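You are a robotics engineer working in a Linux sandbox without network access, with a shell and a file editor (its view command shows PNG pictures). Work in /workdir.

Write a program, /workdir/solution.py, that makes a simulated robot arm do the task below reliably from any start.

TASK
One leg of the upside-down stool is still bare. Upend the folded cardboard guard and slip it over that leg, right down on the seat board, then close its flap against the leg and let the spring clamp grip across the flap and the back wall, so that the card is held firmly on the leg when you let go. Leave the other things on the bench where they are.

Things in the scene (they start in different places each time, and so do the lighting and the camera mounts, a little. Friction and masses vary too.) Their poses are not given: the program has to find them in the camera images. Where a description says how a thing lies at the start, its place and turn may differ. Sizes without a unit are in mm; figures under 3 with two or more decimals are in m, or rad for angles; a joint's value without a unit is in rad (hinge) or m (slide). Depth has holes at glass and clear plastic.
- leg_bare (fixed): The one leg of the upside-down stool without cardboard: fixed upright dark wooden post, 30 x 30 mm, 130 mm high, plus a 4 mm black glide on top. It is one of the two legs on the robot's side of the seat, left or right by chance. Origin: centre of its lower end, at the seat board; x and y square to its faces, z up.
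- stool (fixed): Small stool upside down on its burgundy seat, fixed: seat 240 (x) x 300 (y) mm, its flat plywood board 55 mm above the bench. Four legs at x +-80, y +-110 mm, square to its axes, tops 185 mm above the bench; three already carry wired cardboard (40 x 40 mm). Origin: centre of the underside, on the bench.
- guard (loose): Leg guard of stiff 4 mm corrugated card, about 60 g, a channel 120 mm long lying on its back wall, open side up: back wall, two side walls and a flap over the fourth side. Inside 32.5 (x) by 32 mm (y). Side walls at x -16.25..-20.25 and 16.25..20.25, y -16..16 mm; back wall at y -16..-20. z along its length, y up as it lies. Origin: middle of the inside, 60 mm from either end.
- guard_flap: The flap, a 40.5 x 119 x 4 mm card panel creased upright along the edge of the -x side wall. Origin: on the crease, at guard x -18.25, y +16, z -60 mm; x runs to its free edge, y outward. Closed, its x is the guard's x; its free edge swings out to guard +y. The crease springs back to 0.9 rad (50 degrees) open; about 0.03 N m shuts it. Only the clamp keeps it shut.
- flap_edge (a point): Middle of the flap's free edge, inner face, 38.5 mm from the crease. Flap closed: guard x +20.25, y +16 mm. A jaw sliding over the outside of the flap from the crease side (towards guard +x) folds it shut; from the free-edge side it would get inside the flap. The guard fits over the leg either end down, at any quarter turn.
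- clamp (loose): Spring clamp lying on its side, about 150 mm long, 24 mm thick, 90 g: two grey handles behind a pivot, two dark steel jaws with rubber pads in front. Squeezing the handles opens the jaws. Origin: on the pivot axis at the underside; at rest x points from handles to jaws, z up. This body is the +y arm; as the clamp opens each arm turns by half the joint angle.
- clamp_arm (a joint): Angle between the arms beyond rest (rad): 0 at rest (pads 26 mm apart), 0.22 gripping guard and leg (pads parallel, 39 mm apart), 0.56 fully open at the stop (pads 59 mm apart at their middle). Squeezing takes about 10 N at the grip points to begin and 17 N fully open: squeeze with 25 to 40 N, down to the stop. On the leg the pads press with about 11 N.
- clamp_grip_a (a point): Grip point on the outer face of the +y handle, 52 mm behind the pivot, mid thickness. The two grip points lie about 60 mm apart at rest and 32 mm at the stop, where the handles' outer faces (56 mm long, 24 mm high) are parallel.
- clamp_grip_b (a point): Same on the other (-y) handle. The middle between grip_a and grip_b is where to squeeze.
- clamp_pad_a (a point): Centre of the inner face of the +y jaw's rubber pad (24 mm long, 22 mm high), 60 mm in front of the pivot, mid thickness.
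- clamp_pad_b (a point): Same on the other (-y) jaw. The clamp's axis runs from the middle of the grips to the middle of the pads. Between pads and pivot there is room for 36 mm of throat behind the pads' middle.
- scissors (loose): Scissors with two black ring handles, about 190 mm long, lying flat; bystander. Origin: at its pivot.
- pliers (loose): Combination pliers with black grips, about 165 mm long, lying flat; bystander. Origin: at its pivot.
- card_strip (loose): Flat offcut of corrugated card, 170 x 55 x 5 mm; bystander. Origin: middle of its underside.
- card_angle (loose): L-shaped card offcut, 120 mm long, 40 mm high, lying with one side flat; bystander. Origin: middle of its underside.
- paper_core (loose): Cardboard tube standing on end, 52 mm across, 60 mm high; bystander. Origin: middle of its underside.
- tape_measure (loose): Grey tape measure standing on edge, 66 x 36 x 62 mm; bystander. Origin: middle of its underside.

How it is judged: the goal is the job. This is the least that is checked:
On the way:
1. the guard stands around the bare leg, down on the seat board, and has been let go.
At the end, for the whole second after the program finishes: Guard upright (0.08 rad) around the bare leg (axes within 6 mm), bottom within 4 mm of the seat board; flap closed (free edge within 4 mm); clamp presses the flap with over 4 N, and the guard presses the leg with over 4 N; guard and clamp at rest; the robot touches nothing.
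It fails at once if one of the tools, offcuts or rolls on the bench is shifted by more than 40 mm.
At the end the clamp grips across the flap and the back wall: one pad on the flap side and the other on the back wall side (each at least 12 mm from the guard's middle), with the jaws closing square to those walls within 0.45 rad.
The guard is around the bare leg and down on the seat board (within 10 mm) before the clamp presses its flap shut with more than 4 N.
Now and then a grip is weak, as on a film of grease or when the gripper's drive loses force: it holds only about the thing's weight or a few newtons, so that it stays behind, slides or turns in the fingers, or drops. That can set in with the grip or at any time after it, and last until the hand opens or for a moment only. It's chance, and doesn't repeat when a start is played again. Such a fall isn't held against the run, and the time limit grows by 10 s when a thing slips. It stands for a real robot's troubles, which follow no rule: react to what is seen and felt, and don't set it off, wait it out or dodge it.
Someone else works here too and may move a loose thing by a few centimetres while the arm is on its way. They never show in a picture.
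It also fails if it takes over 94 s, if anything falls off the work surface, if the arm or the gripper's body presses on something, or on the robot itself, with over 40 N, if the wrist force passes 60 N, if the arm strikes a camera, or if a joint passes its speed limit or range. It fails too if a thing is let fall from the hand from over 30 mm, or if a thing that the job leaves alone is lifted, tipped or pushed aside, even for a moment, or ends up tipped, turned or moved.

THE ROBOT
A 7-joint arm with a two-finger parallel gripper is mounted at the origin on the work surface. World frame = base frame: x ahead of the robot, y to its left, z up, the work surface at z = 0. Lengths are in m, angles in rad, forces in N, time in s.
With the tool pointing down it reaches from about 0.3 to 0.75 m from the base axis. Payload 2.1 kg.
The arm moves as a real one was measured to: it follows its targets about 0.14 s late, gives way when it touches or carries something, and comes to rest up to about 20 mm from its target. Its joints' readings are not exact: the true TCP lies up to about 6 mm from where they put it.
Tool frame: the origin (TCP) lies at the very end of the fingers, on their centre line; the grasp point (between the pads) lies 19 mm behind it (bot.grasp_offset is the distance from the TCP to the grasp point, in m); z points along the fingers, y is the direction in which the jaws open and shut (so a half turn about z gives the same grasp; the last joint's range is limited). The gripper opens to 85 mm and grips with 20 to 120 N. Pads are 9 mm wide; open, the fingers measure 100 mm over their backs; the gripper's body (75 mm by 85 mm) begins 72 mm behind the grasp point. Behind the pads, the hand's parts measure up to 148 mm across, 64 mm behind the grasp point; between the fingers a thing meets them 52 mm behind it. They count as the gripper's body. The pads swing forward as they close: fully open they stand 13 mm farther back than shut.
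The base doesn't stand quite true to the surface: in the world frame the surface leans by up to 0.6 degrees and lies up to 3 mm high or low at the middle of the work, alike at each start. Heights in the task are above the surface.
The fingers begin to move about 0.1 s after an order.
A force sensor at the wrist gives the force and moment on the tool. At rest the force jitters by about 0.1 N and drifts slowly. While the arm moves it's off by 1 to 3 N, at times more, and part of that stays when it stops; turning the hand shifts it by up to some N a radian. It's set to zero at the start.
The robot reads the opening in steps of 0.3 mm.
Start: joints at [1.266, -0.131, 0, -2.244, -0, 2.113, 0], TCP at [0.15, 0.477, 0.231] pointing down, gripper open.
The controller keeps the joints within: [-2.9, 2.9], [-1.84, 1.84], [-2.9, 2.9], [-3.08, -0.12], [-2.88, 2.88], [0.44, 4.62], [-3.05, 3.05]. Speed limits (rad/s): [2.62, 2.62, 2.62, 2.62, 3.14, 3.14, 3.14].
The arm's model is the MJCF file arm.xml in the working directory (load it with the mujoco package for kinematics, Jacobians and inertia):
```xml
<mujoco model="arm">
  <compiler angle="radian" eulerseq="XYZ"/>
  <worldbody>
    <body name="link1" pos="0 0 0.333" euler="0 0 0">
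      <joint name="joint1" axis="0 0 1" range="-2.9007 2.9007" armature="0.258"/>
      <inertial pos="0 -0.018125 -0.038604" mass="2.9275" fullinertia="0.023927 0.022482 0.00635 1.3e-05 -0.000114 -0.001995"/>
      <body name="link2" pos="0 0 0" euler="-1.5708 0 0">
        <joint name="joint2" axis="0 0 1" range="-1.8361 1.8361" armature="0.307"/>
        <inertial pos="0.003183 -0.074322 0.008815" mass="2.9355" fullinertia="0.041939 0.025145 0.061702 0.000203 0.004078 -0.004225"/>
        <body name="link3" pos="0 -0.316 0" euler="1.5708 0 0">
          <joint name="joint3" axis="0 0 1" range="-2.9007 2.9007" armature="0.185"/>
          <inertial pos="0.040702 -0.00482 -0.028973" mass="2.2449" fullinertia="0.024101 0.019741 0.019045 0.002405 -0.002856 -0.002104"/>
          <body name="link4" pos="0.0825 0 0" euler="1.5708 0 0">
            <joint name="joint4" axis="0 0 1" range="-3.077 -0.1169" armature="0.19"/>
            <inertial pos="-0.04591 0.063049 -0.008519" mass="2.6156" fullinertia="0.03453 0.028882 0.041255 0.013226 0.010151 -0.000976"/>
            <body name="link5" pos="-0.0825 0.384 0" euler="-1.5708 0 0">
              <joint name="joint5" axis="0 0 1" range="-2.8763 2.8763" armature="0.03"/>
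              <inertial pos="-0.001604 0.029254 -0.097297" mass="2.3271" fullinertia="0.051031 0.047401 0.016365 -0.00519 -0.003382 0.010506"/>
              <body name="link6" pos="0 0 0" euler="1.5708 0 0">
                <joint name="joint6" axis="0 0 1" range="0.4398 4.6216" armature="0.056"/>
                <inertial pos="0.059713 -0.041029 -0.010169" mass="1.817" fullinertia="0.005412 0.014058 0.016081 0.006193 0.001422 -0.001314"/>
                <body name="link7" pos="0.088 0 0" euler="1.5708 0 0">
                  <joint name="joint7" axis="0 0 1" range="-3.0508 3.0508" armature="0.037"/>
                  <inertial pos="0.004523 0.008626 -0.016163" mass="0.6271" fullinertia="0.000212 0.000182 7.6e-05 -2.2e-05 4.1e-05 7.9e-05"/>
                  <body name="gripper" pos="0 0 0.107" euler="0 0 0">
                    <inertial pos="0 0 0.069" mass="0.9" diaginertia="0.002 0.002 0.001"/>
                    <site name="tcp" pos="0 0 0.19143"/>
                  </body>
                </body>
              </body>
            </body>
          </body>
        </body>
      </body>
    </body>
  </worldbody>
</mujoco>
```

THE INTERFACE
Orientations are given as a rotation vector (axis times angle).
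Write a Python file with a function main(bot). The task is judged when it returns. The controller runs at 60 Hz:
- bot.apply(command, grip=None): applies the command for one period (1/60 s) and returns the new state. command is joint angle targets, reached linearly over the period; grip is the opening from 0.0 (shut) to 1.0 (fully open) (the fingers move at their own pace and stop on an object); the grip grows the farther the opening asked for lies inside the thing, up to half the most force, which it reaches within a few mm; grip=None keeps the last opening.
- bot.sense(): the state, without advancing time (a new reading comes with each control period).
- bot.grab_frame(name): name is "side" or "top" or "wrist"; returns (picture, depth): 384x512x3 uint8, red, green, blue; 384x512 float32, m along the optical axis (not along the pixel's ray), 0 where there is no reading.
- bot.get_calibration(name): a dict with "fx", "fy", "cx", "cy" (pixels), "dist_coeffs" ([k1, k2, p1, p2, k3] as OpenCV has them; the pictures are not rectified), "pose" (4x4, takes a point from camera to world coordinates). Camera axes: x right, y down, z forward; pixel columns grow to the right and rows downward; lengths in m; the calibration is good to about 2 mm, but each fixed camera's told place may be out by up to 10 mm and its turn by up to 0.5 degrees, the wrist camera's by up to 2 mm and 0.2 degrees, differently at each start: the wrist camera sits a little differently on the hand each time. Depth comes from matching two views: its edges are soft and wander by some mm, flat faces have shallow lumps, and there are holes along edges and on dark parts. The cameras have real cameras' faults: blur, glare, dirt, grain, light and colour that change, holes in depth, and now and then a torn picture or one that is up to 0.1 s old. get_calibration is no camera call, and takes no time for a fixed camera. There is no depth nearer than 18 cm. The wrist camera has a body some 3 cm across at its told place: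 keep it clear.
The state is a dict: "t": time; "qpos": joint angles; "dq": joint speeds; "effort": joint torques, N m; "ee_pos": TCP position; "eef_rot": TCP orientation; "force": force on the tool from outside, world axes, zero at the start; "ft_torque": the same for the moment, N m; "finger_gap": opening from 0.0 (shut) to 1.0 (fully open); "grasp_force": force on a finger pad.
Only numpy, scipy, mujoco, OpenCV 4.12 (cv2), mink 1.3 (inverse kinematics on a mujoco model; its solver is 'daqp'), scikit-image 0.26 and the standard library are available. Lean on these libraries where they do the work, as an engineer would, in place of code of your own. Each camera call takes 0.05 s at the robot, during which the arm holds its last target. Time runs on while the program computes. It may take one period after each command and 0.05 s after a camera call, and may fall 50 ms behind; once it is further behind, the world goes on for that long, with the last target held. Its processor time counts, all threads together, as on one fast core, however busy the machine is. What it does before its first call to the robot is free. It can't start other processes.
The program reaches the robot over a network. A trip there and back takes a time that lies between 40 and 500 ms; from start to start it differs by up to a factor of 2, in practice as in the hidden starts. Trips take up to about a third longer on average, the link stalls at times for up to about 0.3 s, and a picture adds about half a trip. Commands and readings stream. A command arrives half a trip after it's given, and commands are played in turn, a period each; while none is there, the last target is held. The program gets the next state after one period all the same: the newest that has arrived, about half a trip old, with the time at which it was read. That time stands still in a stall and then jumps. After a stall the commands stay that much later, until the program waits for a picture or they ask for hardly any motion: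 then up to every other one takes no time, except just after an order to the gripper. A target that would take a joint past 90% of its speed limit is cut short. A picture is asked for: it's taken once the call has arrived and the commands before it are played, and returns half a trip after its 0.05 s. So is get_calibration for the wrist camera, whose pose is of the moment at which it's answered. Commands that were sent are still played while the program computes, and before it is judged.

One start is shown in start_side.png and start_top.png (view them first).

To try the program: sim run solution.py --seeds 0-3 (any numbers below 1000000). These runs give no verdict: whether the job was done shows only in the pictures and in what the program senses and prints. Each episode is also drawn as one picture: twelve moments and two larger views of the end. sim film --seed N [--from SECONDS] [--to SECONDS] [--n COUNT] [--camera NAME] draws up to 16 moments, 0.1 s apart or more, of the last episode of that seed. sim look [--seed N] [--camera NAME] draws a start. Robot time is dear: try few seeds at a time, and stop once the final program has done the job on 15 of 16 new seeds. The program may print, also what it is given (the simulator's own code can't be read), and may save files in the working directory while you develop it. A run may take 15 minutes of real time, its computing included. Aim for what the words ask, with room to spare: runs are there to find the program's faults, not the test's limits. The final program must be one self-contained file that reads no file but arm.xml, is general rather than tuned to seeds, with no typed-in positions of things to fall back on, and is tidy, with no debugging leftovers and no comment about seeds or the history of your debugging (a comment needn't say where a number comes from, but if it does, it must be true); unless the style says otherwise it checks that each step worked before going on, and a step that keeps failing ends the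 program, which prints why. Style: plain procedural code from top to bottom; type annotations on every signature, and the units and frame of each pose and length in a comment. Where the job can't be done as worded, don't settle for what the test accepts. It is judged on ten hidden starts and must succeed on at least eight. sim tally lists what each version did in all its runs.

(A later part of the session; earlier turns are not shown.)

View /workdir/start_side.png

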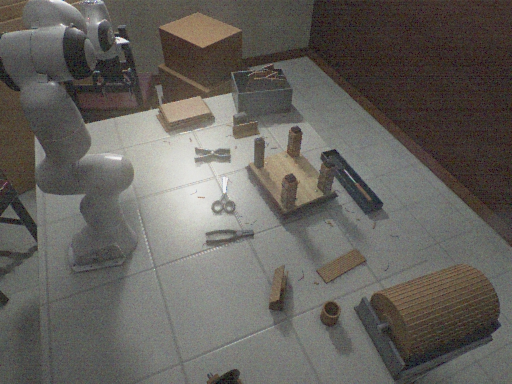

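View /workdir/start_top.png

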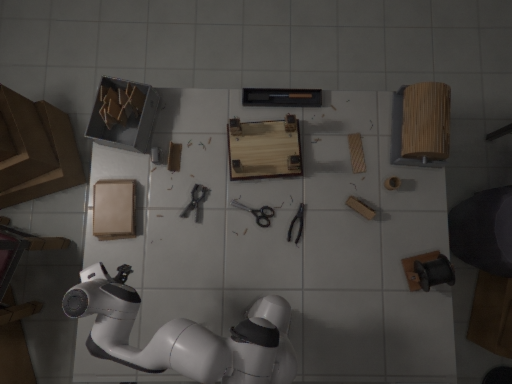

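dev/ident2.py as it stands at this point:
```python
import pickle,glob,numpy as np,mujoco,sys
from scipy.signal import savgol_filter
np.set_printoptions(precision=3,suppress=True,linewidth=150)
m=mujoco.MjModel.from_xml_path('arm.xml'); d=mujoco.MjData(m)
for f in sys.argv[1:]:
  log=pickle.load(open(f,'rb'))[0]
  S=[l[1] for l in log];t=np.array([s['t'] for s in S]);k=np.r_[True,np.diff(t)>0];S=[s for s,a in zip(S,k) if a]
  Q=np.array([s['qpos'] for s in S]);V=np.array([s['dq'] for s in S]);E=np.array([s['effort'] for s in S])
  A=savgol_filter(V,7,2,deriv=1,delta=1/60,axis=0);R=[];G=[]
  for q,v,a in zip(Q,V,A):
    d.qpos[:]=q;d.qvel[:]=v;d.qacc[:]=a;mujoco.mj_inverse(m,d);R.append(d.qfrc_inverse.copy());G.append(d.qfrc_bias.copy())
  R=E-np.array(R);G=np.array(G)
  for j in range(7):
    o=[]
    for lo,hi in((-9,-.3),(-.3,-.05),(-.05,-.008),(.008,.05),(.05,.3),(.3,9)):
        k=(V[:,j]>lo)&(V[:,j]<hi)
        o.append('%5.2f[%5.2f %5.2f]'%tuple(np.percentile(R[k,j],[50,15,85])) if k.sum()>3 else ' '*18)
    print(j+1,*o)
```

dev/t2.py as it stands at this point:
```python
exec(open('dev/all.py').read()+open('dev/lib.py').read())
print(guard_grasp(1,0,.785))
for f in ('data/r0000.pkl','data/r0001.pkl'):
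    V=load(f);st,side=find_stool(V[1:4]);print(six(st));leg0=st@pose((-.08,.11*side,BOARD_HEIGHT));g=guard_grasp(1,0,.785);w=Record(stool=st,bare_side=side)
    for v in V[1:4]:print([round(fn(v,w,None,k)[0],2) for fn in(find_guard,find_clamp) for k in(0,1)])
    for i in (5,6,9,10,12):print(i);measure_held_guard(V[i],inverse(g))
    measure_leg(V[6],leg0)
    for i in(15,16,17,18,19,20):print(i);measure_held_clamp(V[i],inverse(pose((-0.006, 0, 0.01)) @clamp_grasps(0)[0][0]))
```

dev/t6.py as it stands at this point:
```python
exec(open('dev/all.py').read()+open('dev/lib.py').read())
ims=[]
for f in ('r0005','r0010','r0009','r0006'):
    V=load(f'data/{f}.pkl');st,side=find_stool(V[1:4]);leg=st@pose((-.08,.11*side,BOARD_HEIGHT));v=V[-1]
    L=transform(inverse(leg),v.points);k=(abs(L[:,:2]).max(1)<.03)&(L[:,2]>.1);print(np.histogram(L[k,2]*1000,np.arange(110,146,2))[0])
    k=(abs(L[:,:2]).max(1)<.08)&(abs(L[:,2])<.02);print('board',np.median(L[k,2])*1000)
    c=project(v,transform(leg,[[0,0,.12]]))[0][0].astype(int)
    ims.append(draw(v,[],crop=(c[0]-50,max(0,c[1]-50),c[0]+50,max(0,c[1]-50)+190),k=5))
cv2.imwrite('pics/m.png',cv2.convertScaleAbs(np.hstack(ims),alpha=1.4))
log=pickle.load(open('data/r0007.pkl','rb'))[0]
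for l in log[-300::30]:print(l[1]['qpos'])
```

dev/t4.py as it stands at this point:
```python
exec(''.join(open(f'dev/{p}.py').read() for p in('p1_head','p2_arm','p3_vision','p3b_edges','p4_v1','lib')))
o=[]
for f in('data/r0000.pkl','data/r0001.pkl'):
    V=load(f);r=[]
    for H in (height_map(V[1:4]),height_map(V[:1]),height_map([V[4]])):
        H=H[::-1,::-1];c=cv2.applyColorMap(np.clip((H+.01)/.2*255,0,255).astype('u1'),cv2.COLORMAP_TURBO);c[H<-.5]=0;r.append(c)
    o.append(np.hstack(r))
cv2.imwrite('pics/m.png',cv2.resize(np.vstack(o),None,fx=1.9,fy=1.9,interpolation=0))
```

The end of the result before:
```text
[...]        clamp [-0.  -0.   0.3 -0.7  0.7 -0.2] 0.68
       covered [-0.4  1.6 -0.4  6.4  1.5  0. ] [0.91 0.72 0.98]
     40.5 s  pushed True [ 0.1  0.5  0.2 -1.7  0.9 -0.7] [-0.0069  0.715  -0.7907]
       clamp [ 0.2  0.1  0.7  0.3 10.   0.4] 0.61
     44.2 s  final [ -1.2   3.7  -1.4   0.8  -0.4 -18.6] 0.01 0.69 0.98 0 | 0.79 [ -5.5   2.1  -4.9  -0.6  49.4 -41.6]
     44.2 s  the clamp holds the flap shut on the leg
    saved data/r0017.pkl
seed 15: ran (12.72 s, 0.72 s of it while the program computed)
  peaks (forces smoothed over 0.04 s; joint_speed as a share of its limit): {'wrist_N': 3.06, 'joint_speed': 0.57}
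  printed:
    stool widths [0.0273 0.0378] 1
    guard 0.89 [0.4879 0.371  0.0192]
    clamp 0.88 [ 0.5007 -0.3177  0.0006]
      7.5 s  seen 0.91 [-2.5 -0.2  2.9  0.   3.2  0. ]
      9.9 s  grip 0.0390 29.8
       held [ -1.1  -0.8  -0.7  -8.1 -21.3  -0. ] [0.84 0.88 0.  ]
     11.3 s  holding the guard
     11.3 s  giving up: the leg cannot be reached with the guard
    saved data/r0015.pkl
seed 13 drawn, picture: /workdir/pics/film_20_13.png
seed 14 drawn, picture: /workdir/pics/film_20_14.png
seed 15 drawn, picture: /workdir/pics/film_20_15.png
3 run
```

```bash
cd /workdir; cat > dev/t9.py <<'E'
exec(open('dev/all.py').read()+open('dev/lib.py').read())
V=load('data/r0015.pkl');st,side=find_stool(V[1:4]);w=Record(stool=st,bare_side=side,seat=None,above=height_map(V[1:4]),leg=st@pose((-.08,.11*side,.055)));print(six(w.leg))
for end in(1,-1):
  for sl in(.785,.95):
    print(end,sl,measure_held_guard(V[5],inverse(guard_grasp(end,0,sl))) is not None)
    try:print(plan_seat(Record(q=EASY_POSTURE),w,inverse(guard_grasp(end,0,sl)))[1])
    except Exception as e:print(e)
E
cat > dev/t10.py <<'E'
exec(open('dev/all.py').read()+open('dev/lib.py').read())
ims=[]
for f,i in(('r0014',9),('r0017',6),('r0016',7)):
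    V=load(f'data/{f}.pkl');st,side=find_stool(V[1:4]);leg=st@pose((-.08,.11*side,.055));print(f,[round(v.t,1) for v in V])
    v=V[i];L=measure_leg(v,leg);S=v.tool@inverse(guard_grasp(1,0,.785))
    G,a,q=refine(v,guard_shape,S,GUARD_GRIP,[0.002, 0.004, 0.004, 0.05, 0.008, 0.004, 0.1],.85)
    ims.append(draw(v,[(guard_shape(a),G,(0,255,0)),(leg_shape(),L,(0,255,255))],crop=(170,0,330,300),k=4))
    P=transform(inverse(L),v.points);P=P[(abs(P[:,:2]).max(1)<.022)&(P[:,2]>.01)];e=transform(inverse(L),v.eye);sg=np.sign(e[1])
    for z in(.02,.05,.08,.11):k=(abs(P[:,2]-z)<.012)&(abs(P[:,0])<.008);print(' front',z,k.sum(),np.median(P[k,1]*sg)*1000)
    k=(P[:,2]>.125)&(abs(P[:,:2]).max(1)<.013);print(' top',np.percentile(P[k,2],[20,50,80])*1000)
    P=transform(inverse(L),v.points);k=(abs(P[:,:2]).max(1)<.1)&(abs(P[:,2])<.008);print(' board',k.sum(),np.median(P[k,2])*1000)
cv2.imwrite('pics/m.png',np.hstack(ims))
E
export OMP_NUM_THREADS=1 OPENBLAS_NUM_THREADS=1; python dev/t9.py | grep -v held; python dev/t10.py
```

View /workdir/pics/m.png

```text
stool widths [0.03 0.04] 1
[ 641.67  113.89   58.11    0.      0.   -279.38]
1 0.785 True
the leg cannot be reached with the guard
1 0.95 True
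the leg cannot be reached with the guard
-1 0.785 True
   plan 0 [-0.28  0.26  0.14 -1.7   0.81  1.94 -1.75] [-0.35  0.21  0.15 -1.98  0.88  2.06 -1.98] 0.033 0.32
   plan 0 [ 0.11  0.09  0.35 -1.92  2.26  3.84 -1.84] [ 0.39  0.17  0.25 -2.16  1.9   3.81 -1.27] 0.105 0.85
   plan 0 [ 0.07 -0.26  0.1  -2.42 -0.88  2.76  1.18] [ 0.13 -0.14  0.14 -2.47 -1.28  2.76  1.69] 0.105 0.53
[-0.28  0.26  0.14 -1.7   0.81  1.94 -1.75]
-1 0.95 True
   plan 0 [-0.37  0.28  0.18 -1.74  0.97  1.91 -1.88] [-0.45  0.27  0.18 -1.99  1.02  1.98 -2.14] 0.006 0.37
   plan 0 [ 0.53  0.03  0.01 -2.18  1.79  3.79 -1.29] [ 0.68  0.19  0.03 -2.4   1.44  3.9  -0.68] 0.104 0.72
   plan 0 [-0.91 -0.56  1.1  -2.59 -0.07  3.15  0.69] [-1.06 -0.72  1.49 -2.7   0.02  3.31  0.93] 0.104 0.74
   plan 0 [ 0.2  -0.26 -0.04 -2.44 -1.41  2.77  1.66] [ 0.32 -0.13  0.03 -2.51 -1.73  2.64  2.15] 0.104 0.62
[-0.37  0.28  0.18 -1.74  0.97  1.91 -1.88]
stool widths [0.04 0.03] -1
r0014 [0.2, 1.9, 3.3, 5.0, 7.9, 11.7, 12.4, 19.6, 23.5, 26.2, 28.8, 30.9, 33.6, 37.6, 40.1, 44.8, 50.1, 55.4, 58.6]
   leg [-1.63 -0.94  2.9  -2.18 -0.18  0.09] 0.85 0.92
 front 0.02 192 14.627563223994908
 front 0.05 242 15.0434933705691
 front 0.08 294 14.765019476666877
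 front 0.11 341 15.16254869251036
 top [130.83 131.93 134.5 ]
 board 3875 -0.38721878889173833
stool widths [0.03 0.04] 1
r0017 [0.1, 1.8, 3.1, 4.5, 7.9, 11.3, 15.0, 17.9, 19.9, 23.8, 28.2, 32.5, 35.7, 40.8, 44.2]
   leg [-2.23 -2.86 -1.67 -5.5   1.22  0.07] 0.85 0.94
 front 0.02 198 14.370553348918476
 front 0.05 246 14.988858139438953
 front 0.08 296 15.214296796880012
 front 0.11 340 15.097403013863891
 top [130.46 132.03 134.83]
 board 5595 0.059276245667337635
stool widths [0.04 0.03] -1
r0016 [0.1, 1.8, 3.1, 4.5, 6.9, 8.0, 11.7, 14.4, 17.4, 21.3, 24.0, 28.3, 31.5, 36.3, 39.4]
   leg [-3.89  0.16  3.07 -1.22 -0.48  0.03] 0.86 0.93
 front 0.02 203 14.65965485038212
 front 0.05 249 14.995801535471756
 front 0.08 304 14.873386087285928
 front 0.11 342 15.255778206647093
 top [130.82 132.02 134.96]
 board 3701 0.9189076822395392
```

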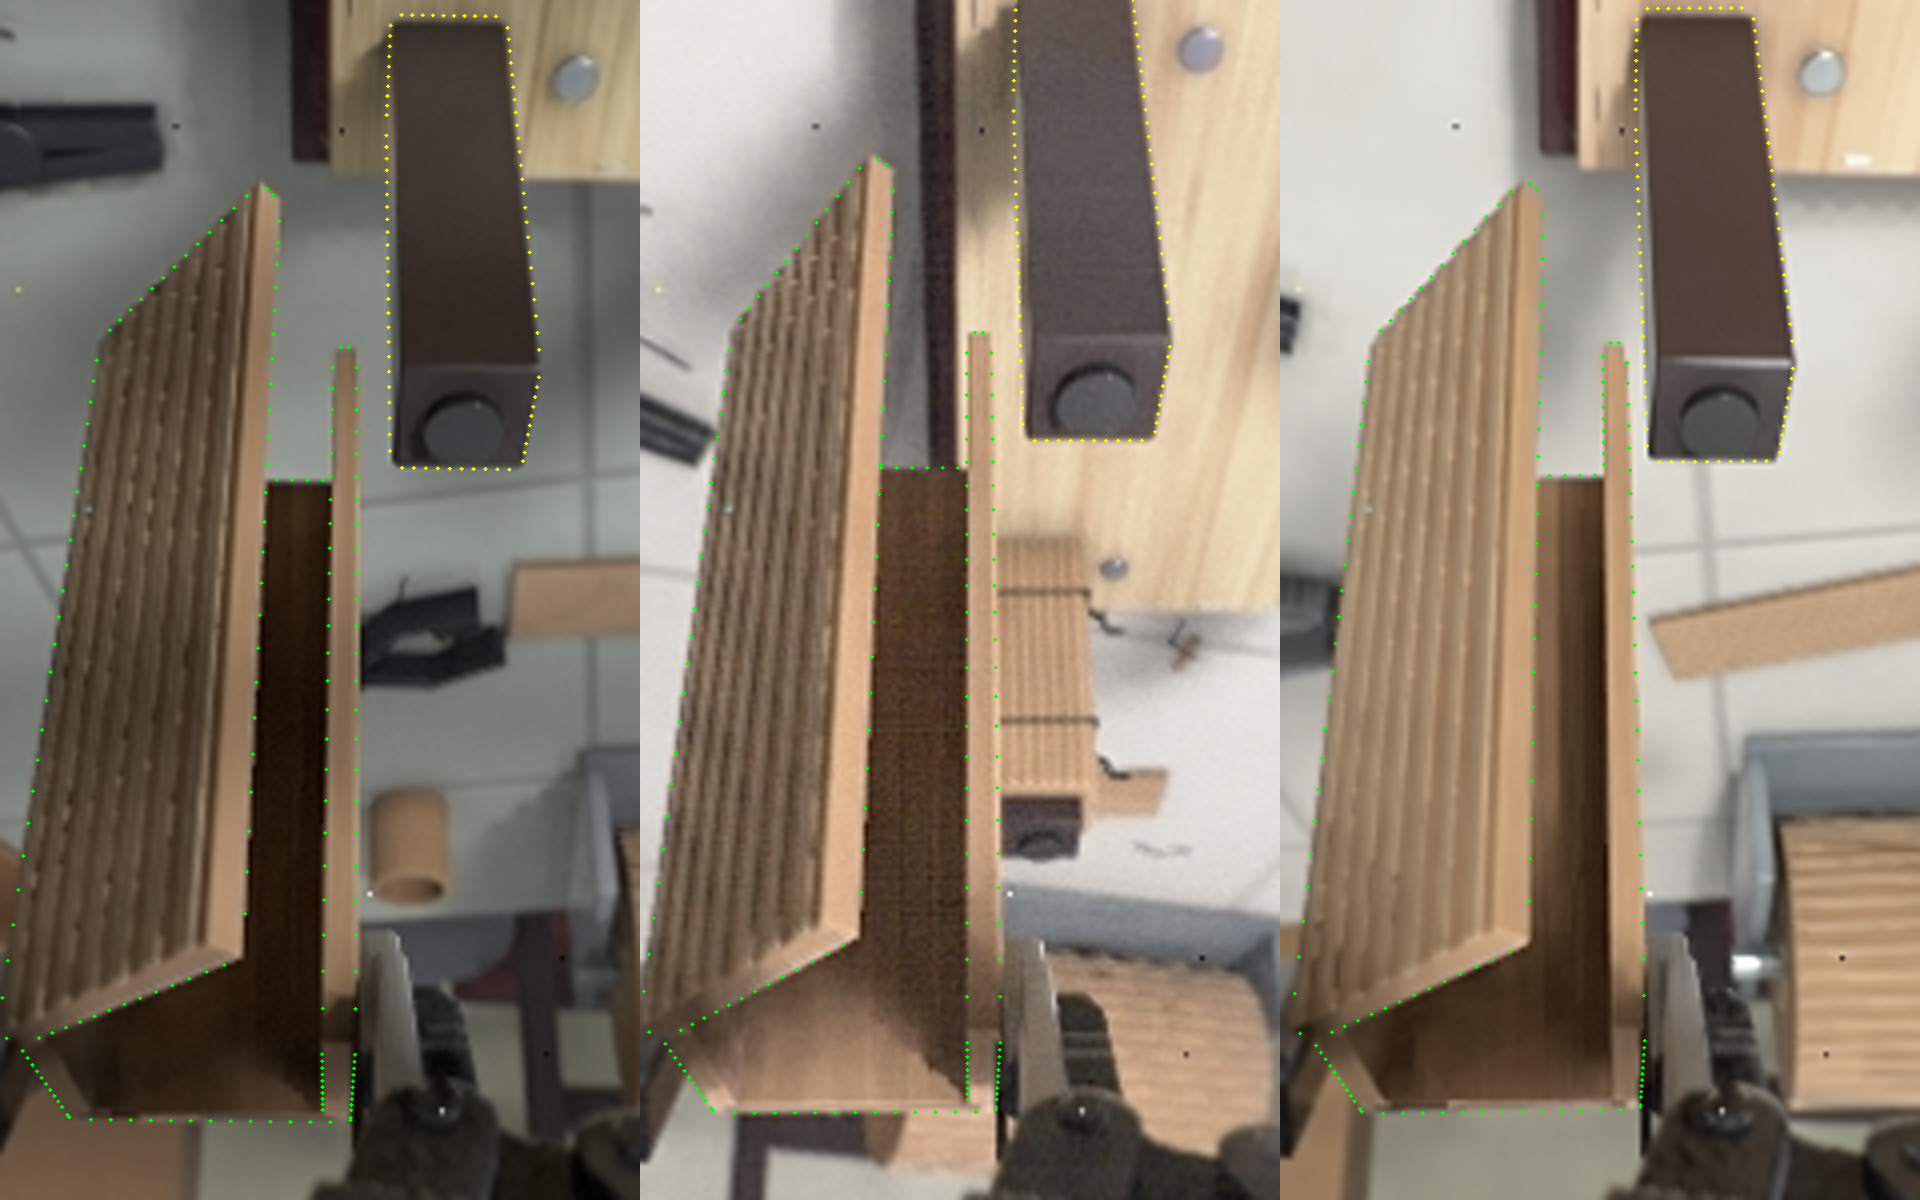

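```bash
cd /workdir; cat > dev/t11.py <<'E'
exec(open('solution.py').read()+open('dev/lib.py').read())
for f in sorted(glob.glob('data/r*'))[5:]:
    V=load(f);st,side=find_stool(V[1:4]);leg=st@pose((-.08,.11*side,.055));L=None
    log=pickle.load(open(f,'rb'))[0];TT=np.array([l[1]['t'] for l in log])
    for v in V[4:]:
        p=transform(inverse(leg),v.tool[:3,3])
        if abs(v.tool[2,2])>.9 or np.linalg.norm(p[:2])>.08 or p[2]<.19:continue
        if p[2]>.245:
            o=[]
            for e in(1,-1):
              for sl in(.785,.95):
                h=measure_held_guard(v,inverse(guard_grasp(e,0,sl)))
                if h is not None:o.append((abs(six(guard_grasp(e,0,sl)@h)[3]),e,h))
            if not o:L=None;continue
            _,e,H=min(o,key=lambda a:a[0]);L=measure_leg(v,leg);continue
        if L is None:continue
        def rel(T,L):
            G=T@H@pose(rotvec=(0,np.pi*(e<0),0))@pose((0,0,-.06));return 1000*transform(inverse(G)@L,[0,0,.13])
        L2,_,q=refine(v,lambda a:[box((0,0,.04),(.015,.015,.055))],L,(0,0,.13),[.002,.002,.0001,.0003,.0003,.0001,1])
        k=np.searchsorted(TT,v.t);tr=[rel(tool_pose(l[1]['qpos']),L) for l in log[k-70:k]];c=[r for r in tr if r[2]>-2.5]
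        print(f[5:10],e,'leg in guard: at entry',c[0] if c else None,'now',rel(v.tool,L),'re-measured diff',rel(v.tool,L2)-rel(v.tool,L),round(q,2))
E
export OMP_NUM_THREADS=1 OPENBLAS_NUM_THREADS=1; python dev/t11.py
```

```text
r0005 1 leg in guard: at entry [-0.12  1.11 -1.93] now [ 0.41  0.8  14.06] re-measured diff [ 0.49 -0.23  0.01] 0.66
r0006 -1 leg in guard: at entry [-0.48  1.35 -2.49] now [ 0.47  0.52 15.01] re-measured diff [-0.29  0.49  0.01] 0.55
r0007 1 leg in guard: at entry [-0.02  1.19 -2.46] now [ 0.33  0.42 15.21] re-measured diff [ 1.16 -0.32  0.01] 0.55
r0008 -1 leg in guard: at entry [-0.68 -0.11 -1.58] now [-0.22  1.78 15.25] re-measured diff [-0.71  0.61  0.01] 0.52
r0009 1 leg in guard: at entry [-0.49  0.78 -2.32] now [ 0.41  0.12 14.02] re-measured diff [ 0.22 -0.44  0.01] 0.61
r0010 1 leg in guard: at entry [ 0.06  0.71 -2.42] now [ 0.59  0.44 14.06] re-measured diff [ 0.13 -0.47  0.01] 0.66
r0011 1 leg in guard: at entry [-0.18  1.03 -2.12] now [ 0.19  0.63 15.38] re-measured diff [ 0.61 -0.4   0.01] 0.55
r0012 -1 leg in guard: at entry [ 0.26 -0.27 -2.32] now [-0.84  1.78 11.43] re-measured diff [0.33 0.12 0.03] 0.4
r0012 -1 leg in guard: at entry [-0.41  2.66 -2.32] now [-0.58  2.6  14.88] re-measured diff [0.29 0.13 0.01] 0.38
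r0013 -1 leg in guard: at entry [ 0.48  1.8  -1.89] now [ 1.09  1.51 15.27] re-measured diff [-0.12 -0.32  0.01] 0.61
r0014 1 leg in guard: at entry [ 1.55  1.16 -1.96] now [ 1.41  1.15 -1.25] re-measured diff [ 0.22  0.02 -0.01] 0.69
r0014 1 leg in guard: at entry [ 1.48  3.47 -2.01] now [ 1.35  3.59 -1.19] re-measured diff [0.13 0.18 0.01] 0.71
r0014 1 leg in guard: at entry [-1.33  1.23 -2.14] now [-1.81  1.48 16.23] re-measured diff [-0.03 -0.18 -0.  ] 0.56
r0016 1 leg in guard: at entry [ 0.22  1.4  -1.87] now [ 0.17  0.96 15.42] re-measured diff [ 0.92 -0.66  0.  ] 0.71
r0017 1 leg in guard: at entry [ 2.2   2.19 -2.28] now [ 2.02  2.64 -1.83] re-measured diff [0.24 0.15 0.03] 0.78
r0017 1 leg in guard: at entry [ 0.73  2.56 -2.47] now [-0.22  2.4  16.08] re-measured diff [-0.03  0.04  0.  ] 0.62
```

```bash
cd /workdir; cat > dev/t12.py <<'E'
exec(open('solution.py').read()+open('dev/lib.py').read())
np.set_printoptions(precision=1,suppress=True,linewidth=190)
for f,a,b in(('r0014',26.9,28.6),('r0017',15.7,17.7)):
    log=pickle.load(open(f'data/{f}.pkl','rb'))[0];L=[l for l in log if a<l[1]['t']<b];q0=L[len(L)//2][1]['qpos'];p0=L[len(L)//2][1]['ee_pos'];print(f,q0)
    for c,s,g in L[::4]:
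        tip=transform(tool_pose(s['qpos']),transform(inverse(guard_grasp(1,0,.785)),[0,0,-.06]))
        print('%.2f'%s['t'],1000*tip,1000*(s['qpos']-q0),1000*(c-s['qpos']))
E
python dev/t12.py; python dev/ident2.py data/r0014.pkl data/r0017.pkl data/r0009.pkl
```

```text
r0014 [ 0.5  0.3 -0.4 -1.7 -0.6  1.7  2.1]
26.91 [564.8 -43.4 208.3] [ 53.2 -48.1   5.3 -20.8   1.9 -59.9  25.8] [-35.7  42.3  -4.6  38.3 -17.8  37.4 -34.2]
26.98 [568.9 -49.2 204.6] [ 41.2 -38.    5.  -18.3  -0.5 -46.   21.2] [-30.9  37.6  -6.8  39.   -0.8  34.  -36.9]
27.04 [572.6 -54.5 201. ] [ 29.9 -28.8   4.2 -15.6  -0.9 -32.6  15.6] [-25.1  32.7  -7.7  38.7   7.3  29.1 -36.9]
27.11 [576.  -59.2 198. ] [ 19.9 -20.8   3.  -12.9  -0.9 -20.4   9.5] [-19.   28.4  -7.8  38.4  13.6  22.7 -34.5]
27.18 [579.  -63.1 195.7] [ 11.8 -14.4   1.8 -10.2  -0.9 -10.2   3.8] [-12.8  25.   -7.6  38.2  18.8  14.7 -30.2]
27.24 [581.3 -66.1 194.2] [ 5.5 -9.4  0.9 -7.7 -0.9 -2.4 -0.7] [ -6.7  22.5  -7.5  37.7  21.5   6.4 -25. ]
27.31 [583.  -68.1 193.3] [ 1.3 -5.7  0.4 -5.3 -0.9  2.2 -3.4] [-0.4 21.  -7.9 35.9 22.4 -0.2 -5.4]
27.38 [584.  -69.1 192.9] [-0.7 -3.1  0.2 -3.1 -0.9  3.7 -4.2] [ 14.3  20.5 -14.1  36.7  23.1 -23.7  10.7]
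27.44 [584.5 -69.3 192.7] [-1.  -1.2 -0.  -1.2 -0.9  3.7 -4.2] [ 17.1  -3.7 -13.1  10.5  21.6 -21.1  16.7]
27.51 [584.8 -69.1 192.6] [-0.9  0.  -0.  -0.  -0.5  3.7 -4.1] [ 19.2 -24.2 -12.2 -12.7  16.7 -16.4  21.1]
27.57 [584.6 -68.9 192.5] [-0.8  0.  -0.   0.  -0.   3.  -3.3] [ 20.3 -26.1 -12.4 -15.4  10.4 -16.   22.6]
27.64 [584.3 -69.  192.5] [-0.6 -0.  -0.   0.  -0.   1.9 -2.1] [ 21.2 -27.5 -13.  -16.9  10.1 -15.1  22.5]
27.71 [584.  -69.  192.6] [-0.3 -0.  -0.  -0.  -0.   0.7 -0.9] [ 21.8 -28.8 -13.9 -17.8  10.6 -14.2  17. ]
27.77 [583.8 -69.  192.6] [ 0.1 -0.   0.  -0.  -0.  -0.2  0.2] [ 21.9 -30.3 -15.3 -19.   11.4 -11.1   6.1]
27.84 [583.6 -68.8 192.6] [ 0.6 -0.   0.   0.  -0.  -1.   0.3] [ 21.8 -31.9 -16.4 -21.4  11.7  -5.1   3.4]
27.91 [583.6 -68.6 192.7] [ 1.  -0.   0.   0.  -0.  -1.1  0.3] [ 21.  -33.4 -16.4 -23.2  12.   -2.6   3.3]
27.98 [583.6 -68.4 192.7] [ 1.3 -0.1  0.   0.  -0.  -1.1  0.3] [ 19.7 -34.7 -15.8 -24.5  12.3  -2.2   3.1]
28.04 [583.6 -68.3 192.8] [ 1.4 -0.4  0.   0.  -0.  -1.1  0.3] [ 19.2 -34.4 -15.9 -28.3  12.3   2.4   6.4]
28.11 [583.7 -68.3 193. ] [ 1.4 -0.7 -0.1  0.  -0.  -1.1  0.3] [ 18.5 -26.7 -17.  -29.3  13.   15.   17.1]
28.18 [583.6 -68.4 193.1] [ 1.4 -1.  -0.2 -0.2 -0.  -1.1  0.3] [ 17.2 -12.7 -17.1 -22.   15.2  16.4  25.1]
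28.24 [583.2 -68.6 192.6] [ 1.4 -1.  -0.2 -1.3 -0.  -1.1  0.7] [ 15.2  -4.  -16.6 -18.3  18.3  20.3  27.3]
28.31 [582.5 -68.8 191.6] [ 1.4 -1.  -0.2 -3.8 -0.  -0.3  3. ] [ 13.   -2.3 -15.4 -19.5  21.6  26.1  27.3]
28.38 [582.1 -68.7 189.9] [ 1.4 -1.  -0.2 -7.7  0.5  2.5  5.8] [ 10.4   0.6 -13.8 -18.6  22.6  29.7  26.8]
28.44 [581.7 -68.  187.5] [  1.4  -0.8  -0.2 -12.4   2.3   7.4   8.8] [  7.5   4.2 -11.  -17.1   8.5  30.9  27.8]
28.51 [581.5 -67.6 185.3] [  1.4  -0.3  -0.2 -16.5   3.4  11.6  11.8] [  4.3   7.7  -7.9 -15.5  -6.1  32.1  28.7]
28.57 [581.6 -67.7 185.3] [  1.4  -0.3  -0.4 -16.5   3.4  11.7  12.9] [ 10.6  -5.3 -11.   -6.2   6.7   8.7   4.6]
r0017 [ 0.8  0.2 -0.2 -1.9 -0.7  1.7  2.1]
15.71 [528.9 134.5 209.7] [ 48.8 -56.5  10.  -22.8  13.1 -65.9  20.6] [-30.1  45.3  -4.2  37.6 -27.7  36.2 -26.4]
15.78 [535.1 130.7 205.9] [ 38.  -45.3   8.4 -19.9   8.6 -51.3  16.8] [-26.1  40.2  -3.9  36.3 -25.5  32.7 -25.4]
15.84 [540.9 127.2 202.3] [ 27.6 -34.8   7.  -17.1   4.6 -37.1  13.2] [-21.5  35.4  -4.2  35.4 -22.4  28.5 -24.8]
15.90 [545.4 124.5 199.4] [ 19.6 -26.5   5.8 -14.7   2.  -25.9  10.3] [-17.4  32.   -4.7  35.4 -19.5  24.2 -24.6]
15.97 [550.2 121.9 196.2] [ 11.1 -17.4   4.3 -11.5   0.3 -13.7   6.6] [-11.2  26.7  -5.   35.1 -12.5  15.7 -23.6]
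16.04 [553.4 120.3 194.1] [  5.5 -10.8   2.8  -8.4   0.   -5.7   3.6] [ -6.3  22.6  -5.2  34.7  -4.1   8.5 -22.6]
16.11 [555.7 119.1 192.7] [ 1.9 -5.7  1.6 -5.4 -0.  -0.9  1.3] [ -2.4  19.1  -4.7  32.6  -1.8   3.1 -14.8]
16.18 [557.1 118.4 192.1] [ 0.2 -2.1  0.6 -2.6 -0.   0.9  0. ] [  8.6  17.5  -6.6  31.5  -0.1 -12.8   7.3]
16.24 [557.8 118.2 191.9] [-0.1  0.2 -0.  -0.5 -0.   1.   0. ] [ 13.7 -19.   -4.9  -5.4  -2.2 -16.3  14.5]
16.31 [557.9 118.3 191.9] [-0.   0.6  0.  -0.  -0.   1.   0. ] [ 14.2 -27.3  -5.  -15.8  -3.4 -14.2  16.3]
16.38 [557.8 118.3 191.9] [-0.   0.5 -0.   0.  -0.   0.8  0. ] [ 14.9 -28.7  -5.2 -17.2  -3.7 -14.4  17.2]
16.44 [557.8 118.2 192. ] [-0.   0.5  0.  -0.  -0.   0.5 -0. ] [ 15.5 -30.2  -5.5 -18.8  -3.9 -14.   18.1]
16.51 [557.7 118.1 192. ] [-0.   0.5  0.  -0.  -0.   0.1 -0. ] [ 16.  -31.8  -6.  -20.8  -4.1 -11.3  19. ]
16.57 [557.6 118.  192. ] [-0.   0.5 -0.  -0.   0.  -0.   0. ] [ 16.6 -33.3  -6.3 -22.5  -4.4 -10.1  20. ]
16.64 [557.7 118.1 192.1] [-0.   0.3  0.  -0.   0.  -0.  -0. ] [ 17.2 -34.6  -6.6 -24.   -4.6 -10.3  20.9]
16.71 [557.7 118.1 192.2] [0. 0. 0. 0. 0. 0. 0.] [ 17.8 -34.7  -6.9 -24.8  -4.9 -10.6  21.8]
16.77 [557.7 118.2 192.5] [ 0.  -0.5  0.  -0.  -0.  -0.   0. ] [ 18.4 -31.3  -7.5 -23.   -5.  -11.3  22.8]
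16.84 [557.8 118.2 192.7] [ 0.1 -0.9  0.  -0.  -0.  -0.   0. ] [ 18.6 -27.7  -7.9 -20.9  -5.1 -12.   23.8]
16.91 [557.8 118.3 192.7] [ 0.2 -0.9  0.  -0.  -0.  -0.   0.3] [ 18.4 -27.3  -7.9 -20.8  -5.1 -12.3  22.6]
16.98 [557.7 118.4 192.6] [ 0.4 -0.9  0.  -0.2  0.  -0.2  0.7] [ 17.6 -27.4  -7.7 -20.   -4.9 -12.1  18.4]
17.04 [557.5 118.3 192.5] [ 0.6 -0.9  0.  -0.4  0.  -0.4  0.7] [ 16.9 -27.4  -7.5 -19.5  -4.8 -10.9  18.1]
17.11 [557.5 118.3 192.5] [ 0.6 -0.9  0.  -0.4 -0.  -0.4  0.7] [ 16.7 -26.3  -7.8 -22.   -5.7  -6.7  22.3]
17.18 [557.5 118.3 192.5] [ 0.6 -0.9  0.  -0.5 -0.  -0.4  0.7] [ 15.9 -22.   -8.6 -26.6  -8.    7.   33.3]
17.24 [557.3 118.2 192.2] [ 0.6 -0.9  0.  -1.3 -0.  -0.4  2.4] [ 14.7  -9.   -9.2 -19.6  -9.1  11.2  34. ]
17.31 [556.8 117.7 191.3] [ 0.6 -0.9  0.  -3.5  0.  -0.4  6.2] [ 13.2  -5.4  -8.7 -18.6 -10.8  15.6  30.8]
17.38 [555.9 117.1 190. ] [ 0.6 -0.9  0.  -6.7 -0.   0.1  9.2] [ 11.2  -2.4  -8.  -17.5 -12.7  21.3  28.4]
17.44 [555.3 117.  188.3] [  0.6  -0.9  -0.  -10.6   0.    2.8  11.1] [  8.8   2.   -7.2 -14.8 -15.   24.9  28. ]
17.51 [555.  117.3 186.4] [  0.6  -0.6   0.  -14.6  -0.    7.4  12.7] [  6.2   7.   -6.4 -11.4 -17.4  26.   28.6]
17.57 [555.2 117.  185.4] [  0.6   0.    0.  -16.9  -1.9   9.8  14.3] [ 3.2 11.6 -6.2 -8.8 -3.6 29.5 27.6]
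17.64 [555.2 117.  185.4] [  0.6   0.1   0.  -16.9  -2.    9.8  14.3] [ 9.3 -4.6 -6.9 -1.7 -1.5  3.8  5. ]
1 -0.66[-0.85 -0.19] -0.47[-0.98 -0.27] -0.39[-1.05 -0.26]  1.27[ 0.68  1.42]  1.31[ 0.74  1.43]  0.67[ 0.39  0.89]
2 -3.03[-3.63 -1.85] -2.77[-3.55 -1.41] -2.73[-3.35 -0.83]  0.07[-0.50  1.74]  0.14[-0.47  1.73] -0.02[-0.26  0.25]
3 -0.15[-0.70  0.15] -0.29[-1.10  0.12] -0.35[-1.01 -0.16]  0.96[ 0.53  1.30]  1.17[ 0.51  1.59]  1.58[ 1.23  1.71]
4  0.08[-0.01  0.15]  0.01[-0.47  0.28]  0.14[-0.44  0.31]  1.76[ 1.31  2.00]  1.64[ 1.26  1.90]  1.72[ 1.59  1.85]
5 -1.09[-1.14 -0.90] -1.09[-1.15 -0.98] -1.15[-1.19 -1.09]  1.02[ 0.93  1.06]  1.02[ 0.98  1.10]  1.00[ 0.97  1.06]
6 -0.42[-0.47 -0.35] -0.31[-0.53 -0.26] -0.43[-0.51 -0.29]  0.56[ 0.49  0.75]  0.53[ 0.49  0.61]  0.62[ 0.58  0.66]
7 -0.31[-0.39 -0.26] -0.39[-0.41 -0.37] -0.39[-0.40 -0.37]  0.39[ 0.38  0.41]  0.39[ 0.38  0.40]  0.37[ 0.34  0.39]
1 -0.64[-0.78 -0.42] -0.31[-0.98 -0.23] -0.33[-1.32 -0.23]  1.26[ 0.39  1.57]  1.01[ 0.34  1.55]  1.02[ 0.48  1.40]
2 -3.04[-3.53 -1.77] -3.24[-3.45 -1.56] -2.91[-3.26 -1.53]  0.49[-0.29  1.66] -0.21[-0.35  0.98] -0.28[-0.54  0.89]
3 -0.03[-0.12  0.12] -0.37[-0.97  0.02] -0.30[-0.74 -0.06]  1.00[ 0.63  1.48]  1.30[ 1.20  1.56]  1.44[ 1.28  1.72]
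4 -0.00[-0.07  0.22]  0.04[-0.14  0.36]  0.01[-0.21  0.28]  1.92[ 1.64  2.04]  1.65[ 1.32  1.92]  1.69[ 1.65  1.72]
5 -1.06[-1.12 -0.96] -1.13[-1.16 -1.11] -1.11[-1.15 -1.01]  1.05[ 1.01  1.12]  1.10[ 1.02  1.15]  1.07[ 1.06  1.09]
6 -0.40[-0.42 -0.38] -0.34[-0.53 -0.28] -0.41[-0.47 -0.32]  0.56[ 0.53  0.69]  0.54[ 0.50  0.59]  0.56[ 0.52  0.68]
7 -0.32[-0.36 -0.28] -0.38[-0.40 -0.37] -0.39[-0.40 -0.38]  0.39[ 0.38  0.40]  0.38[ 0.37  0.40]  0.38[ 0.34  0.40]
1 -0.61[-0.94 -0.12] -0.30[-0.82 -0.22] -0.42[-1.08 -0.23]  1.47[ 1.27  1.56]  1.46[ 1.30  1.57]  0.77[ 0.61  1.17]
2 -2.98[-3.36 -2.17] -2.97[-3.30 -1.54] -3.01[-3.27 -1.46]  0.45[-0.47  1.66] -0.15[-0.51  1.57] -0.06[-0.18  0.26]
3 -1.85[-1.89 -1.82] -0.35[-2.34  0.05] -0.34[-0.99 -0.24]  0.95[-0.34  1.24] -0.68[-0.90  0.88] -0.67[-1.09  0.38]
4 -0.02[-0.32  0.04] -0.24[-0.40  0.24] -0.31[-0.54  0.23]  1.45[ 1.24  1.78]  1.65[ 1.05  1.96]  1.77[ 1.26  1.90]
5 -1.08[-1.13 -0.91] -1.12[-1.15 -1.10] -1.14[-1.18 -1.11]  1.05[ 1.01  1.10]  1.04[ 0.98  1.12]  1.00[ 0.92  1.04]
6 -0.30[-0.40 -0.19] -0.41[-0.47 -0.29] -0.41[-0.51 -0.25]  0.56[ 0.49  0.67]  0.56[ 0.52  0.62]  0.61[ 0.58  0.64]
7 -0.38[-0.39 -0.37] -0.39[-0.40 -0.37] -0.39[-0.40 -0.37]  0.39[ 0.38  0.41]  0.39[ 0.36  0.40]  0.37[ 0.30  0.40]
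```

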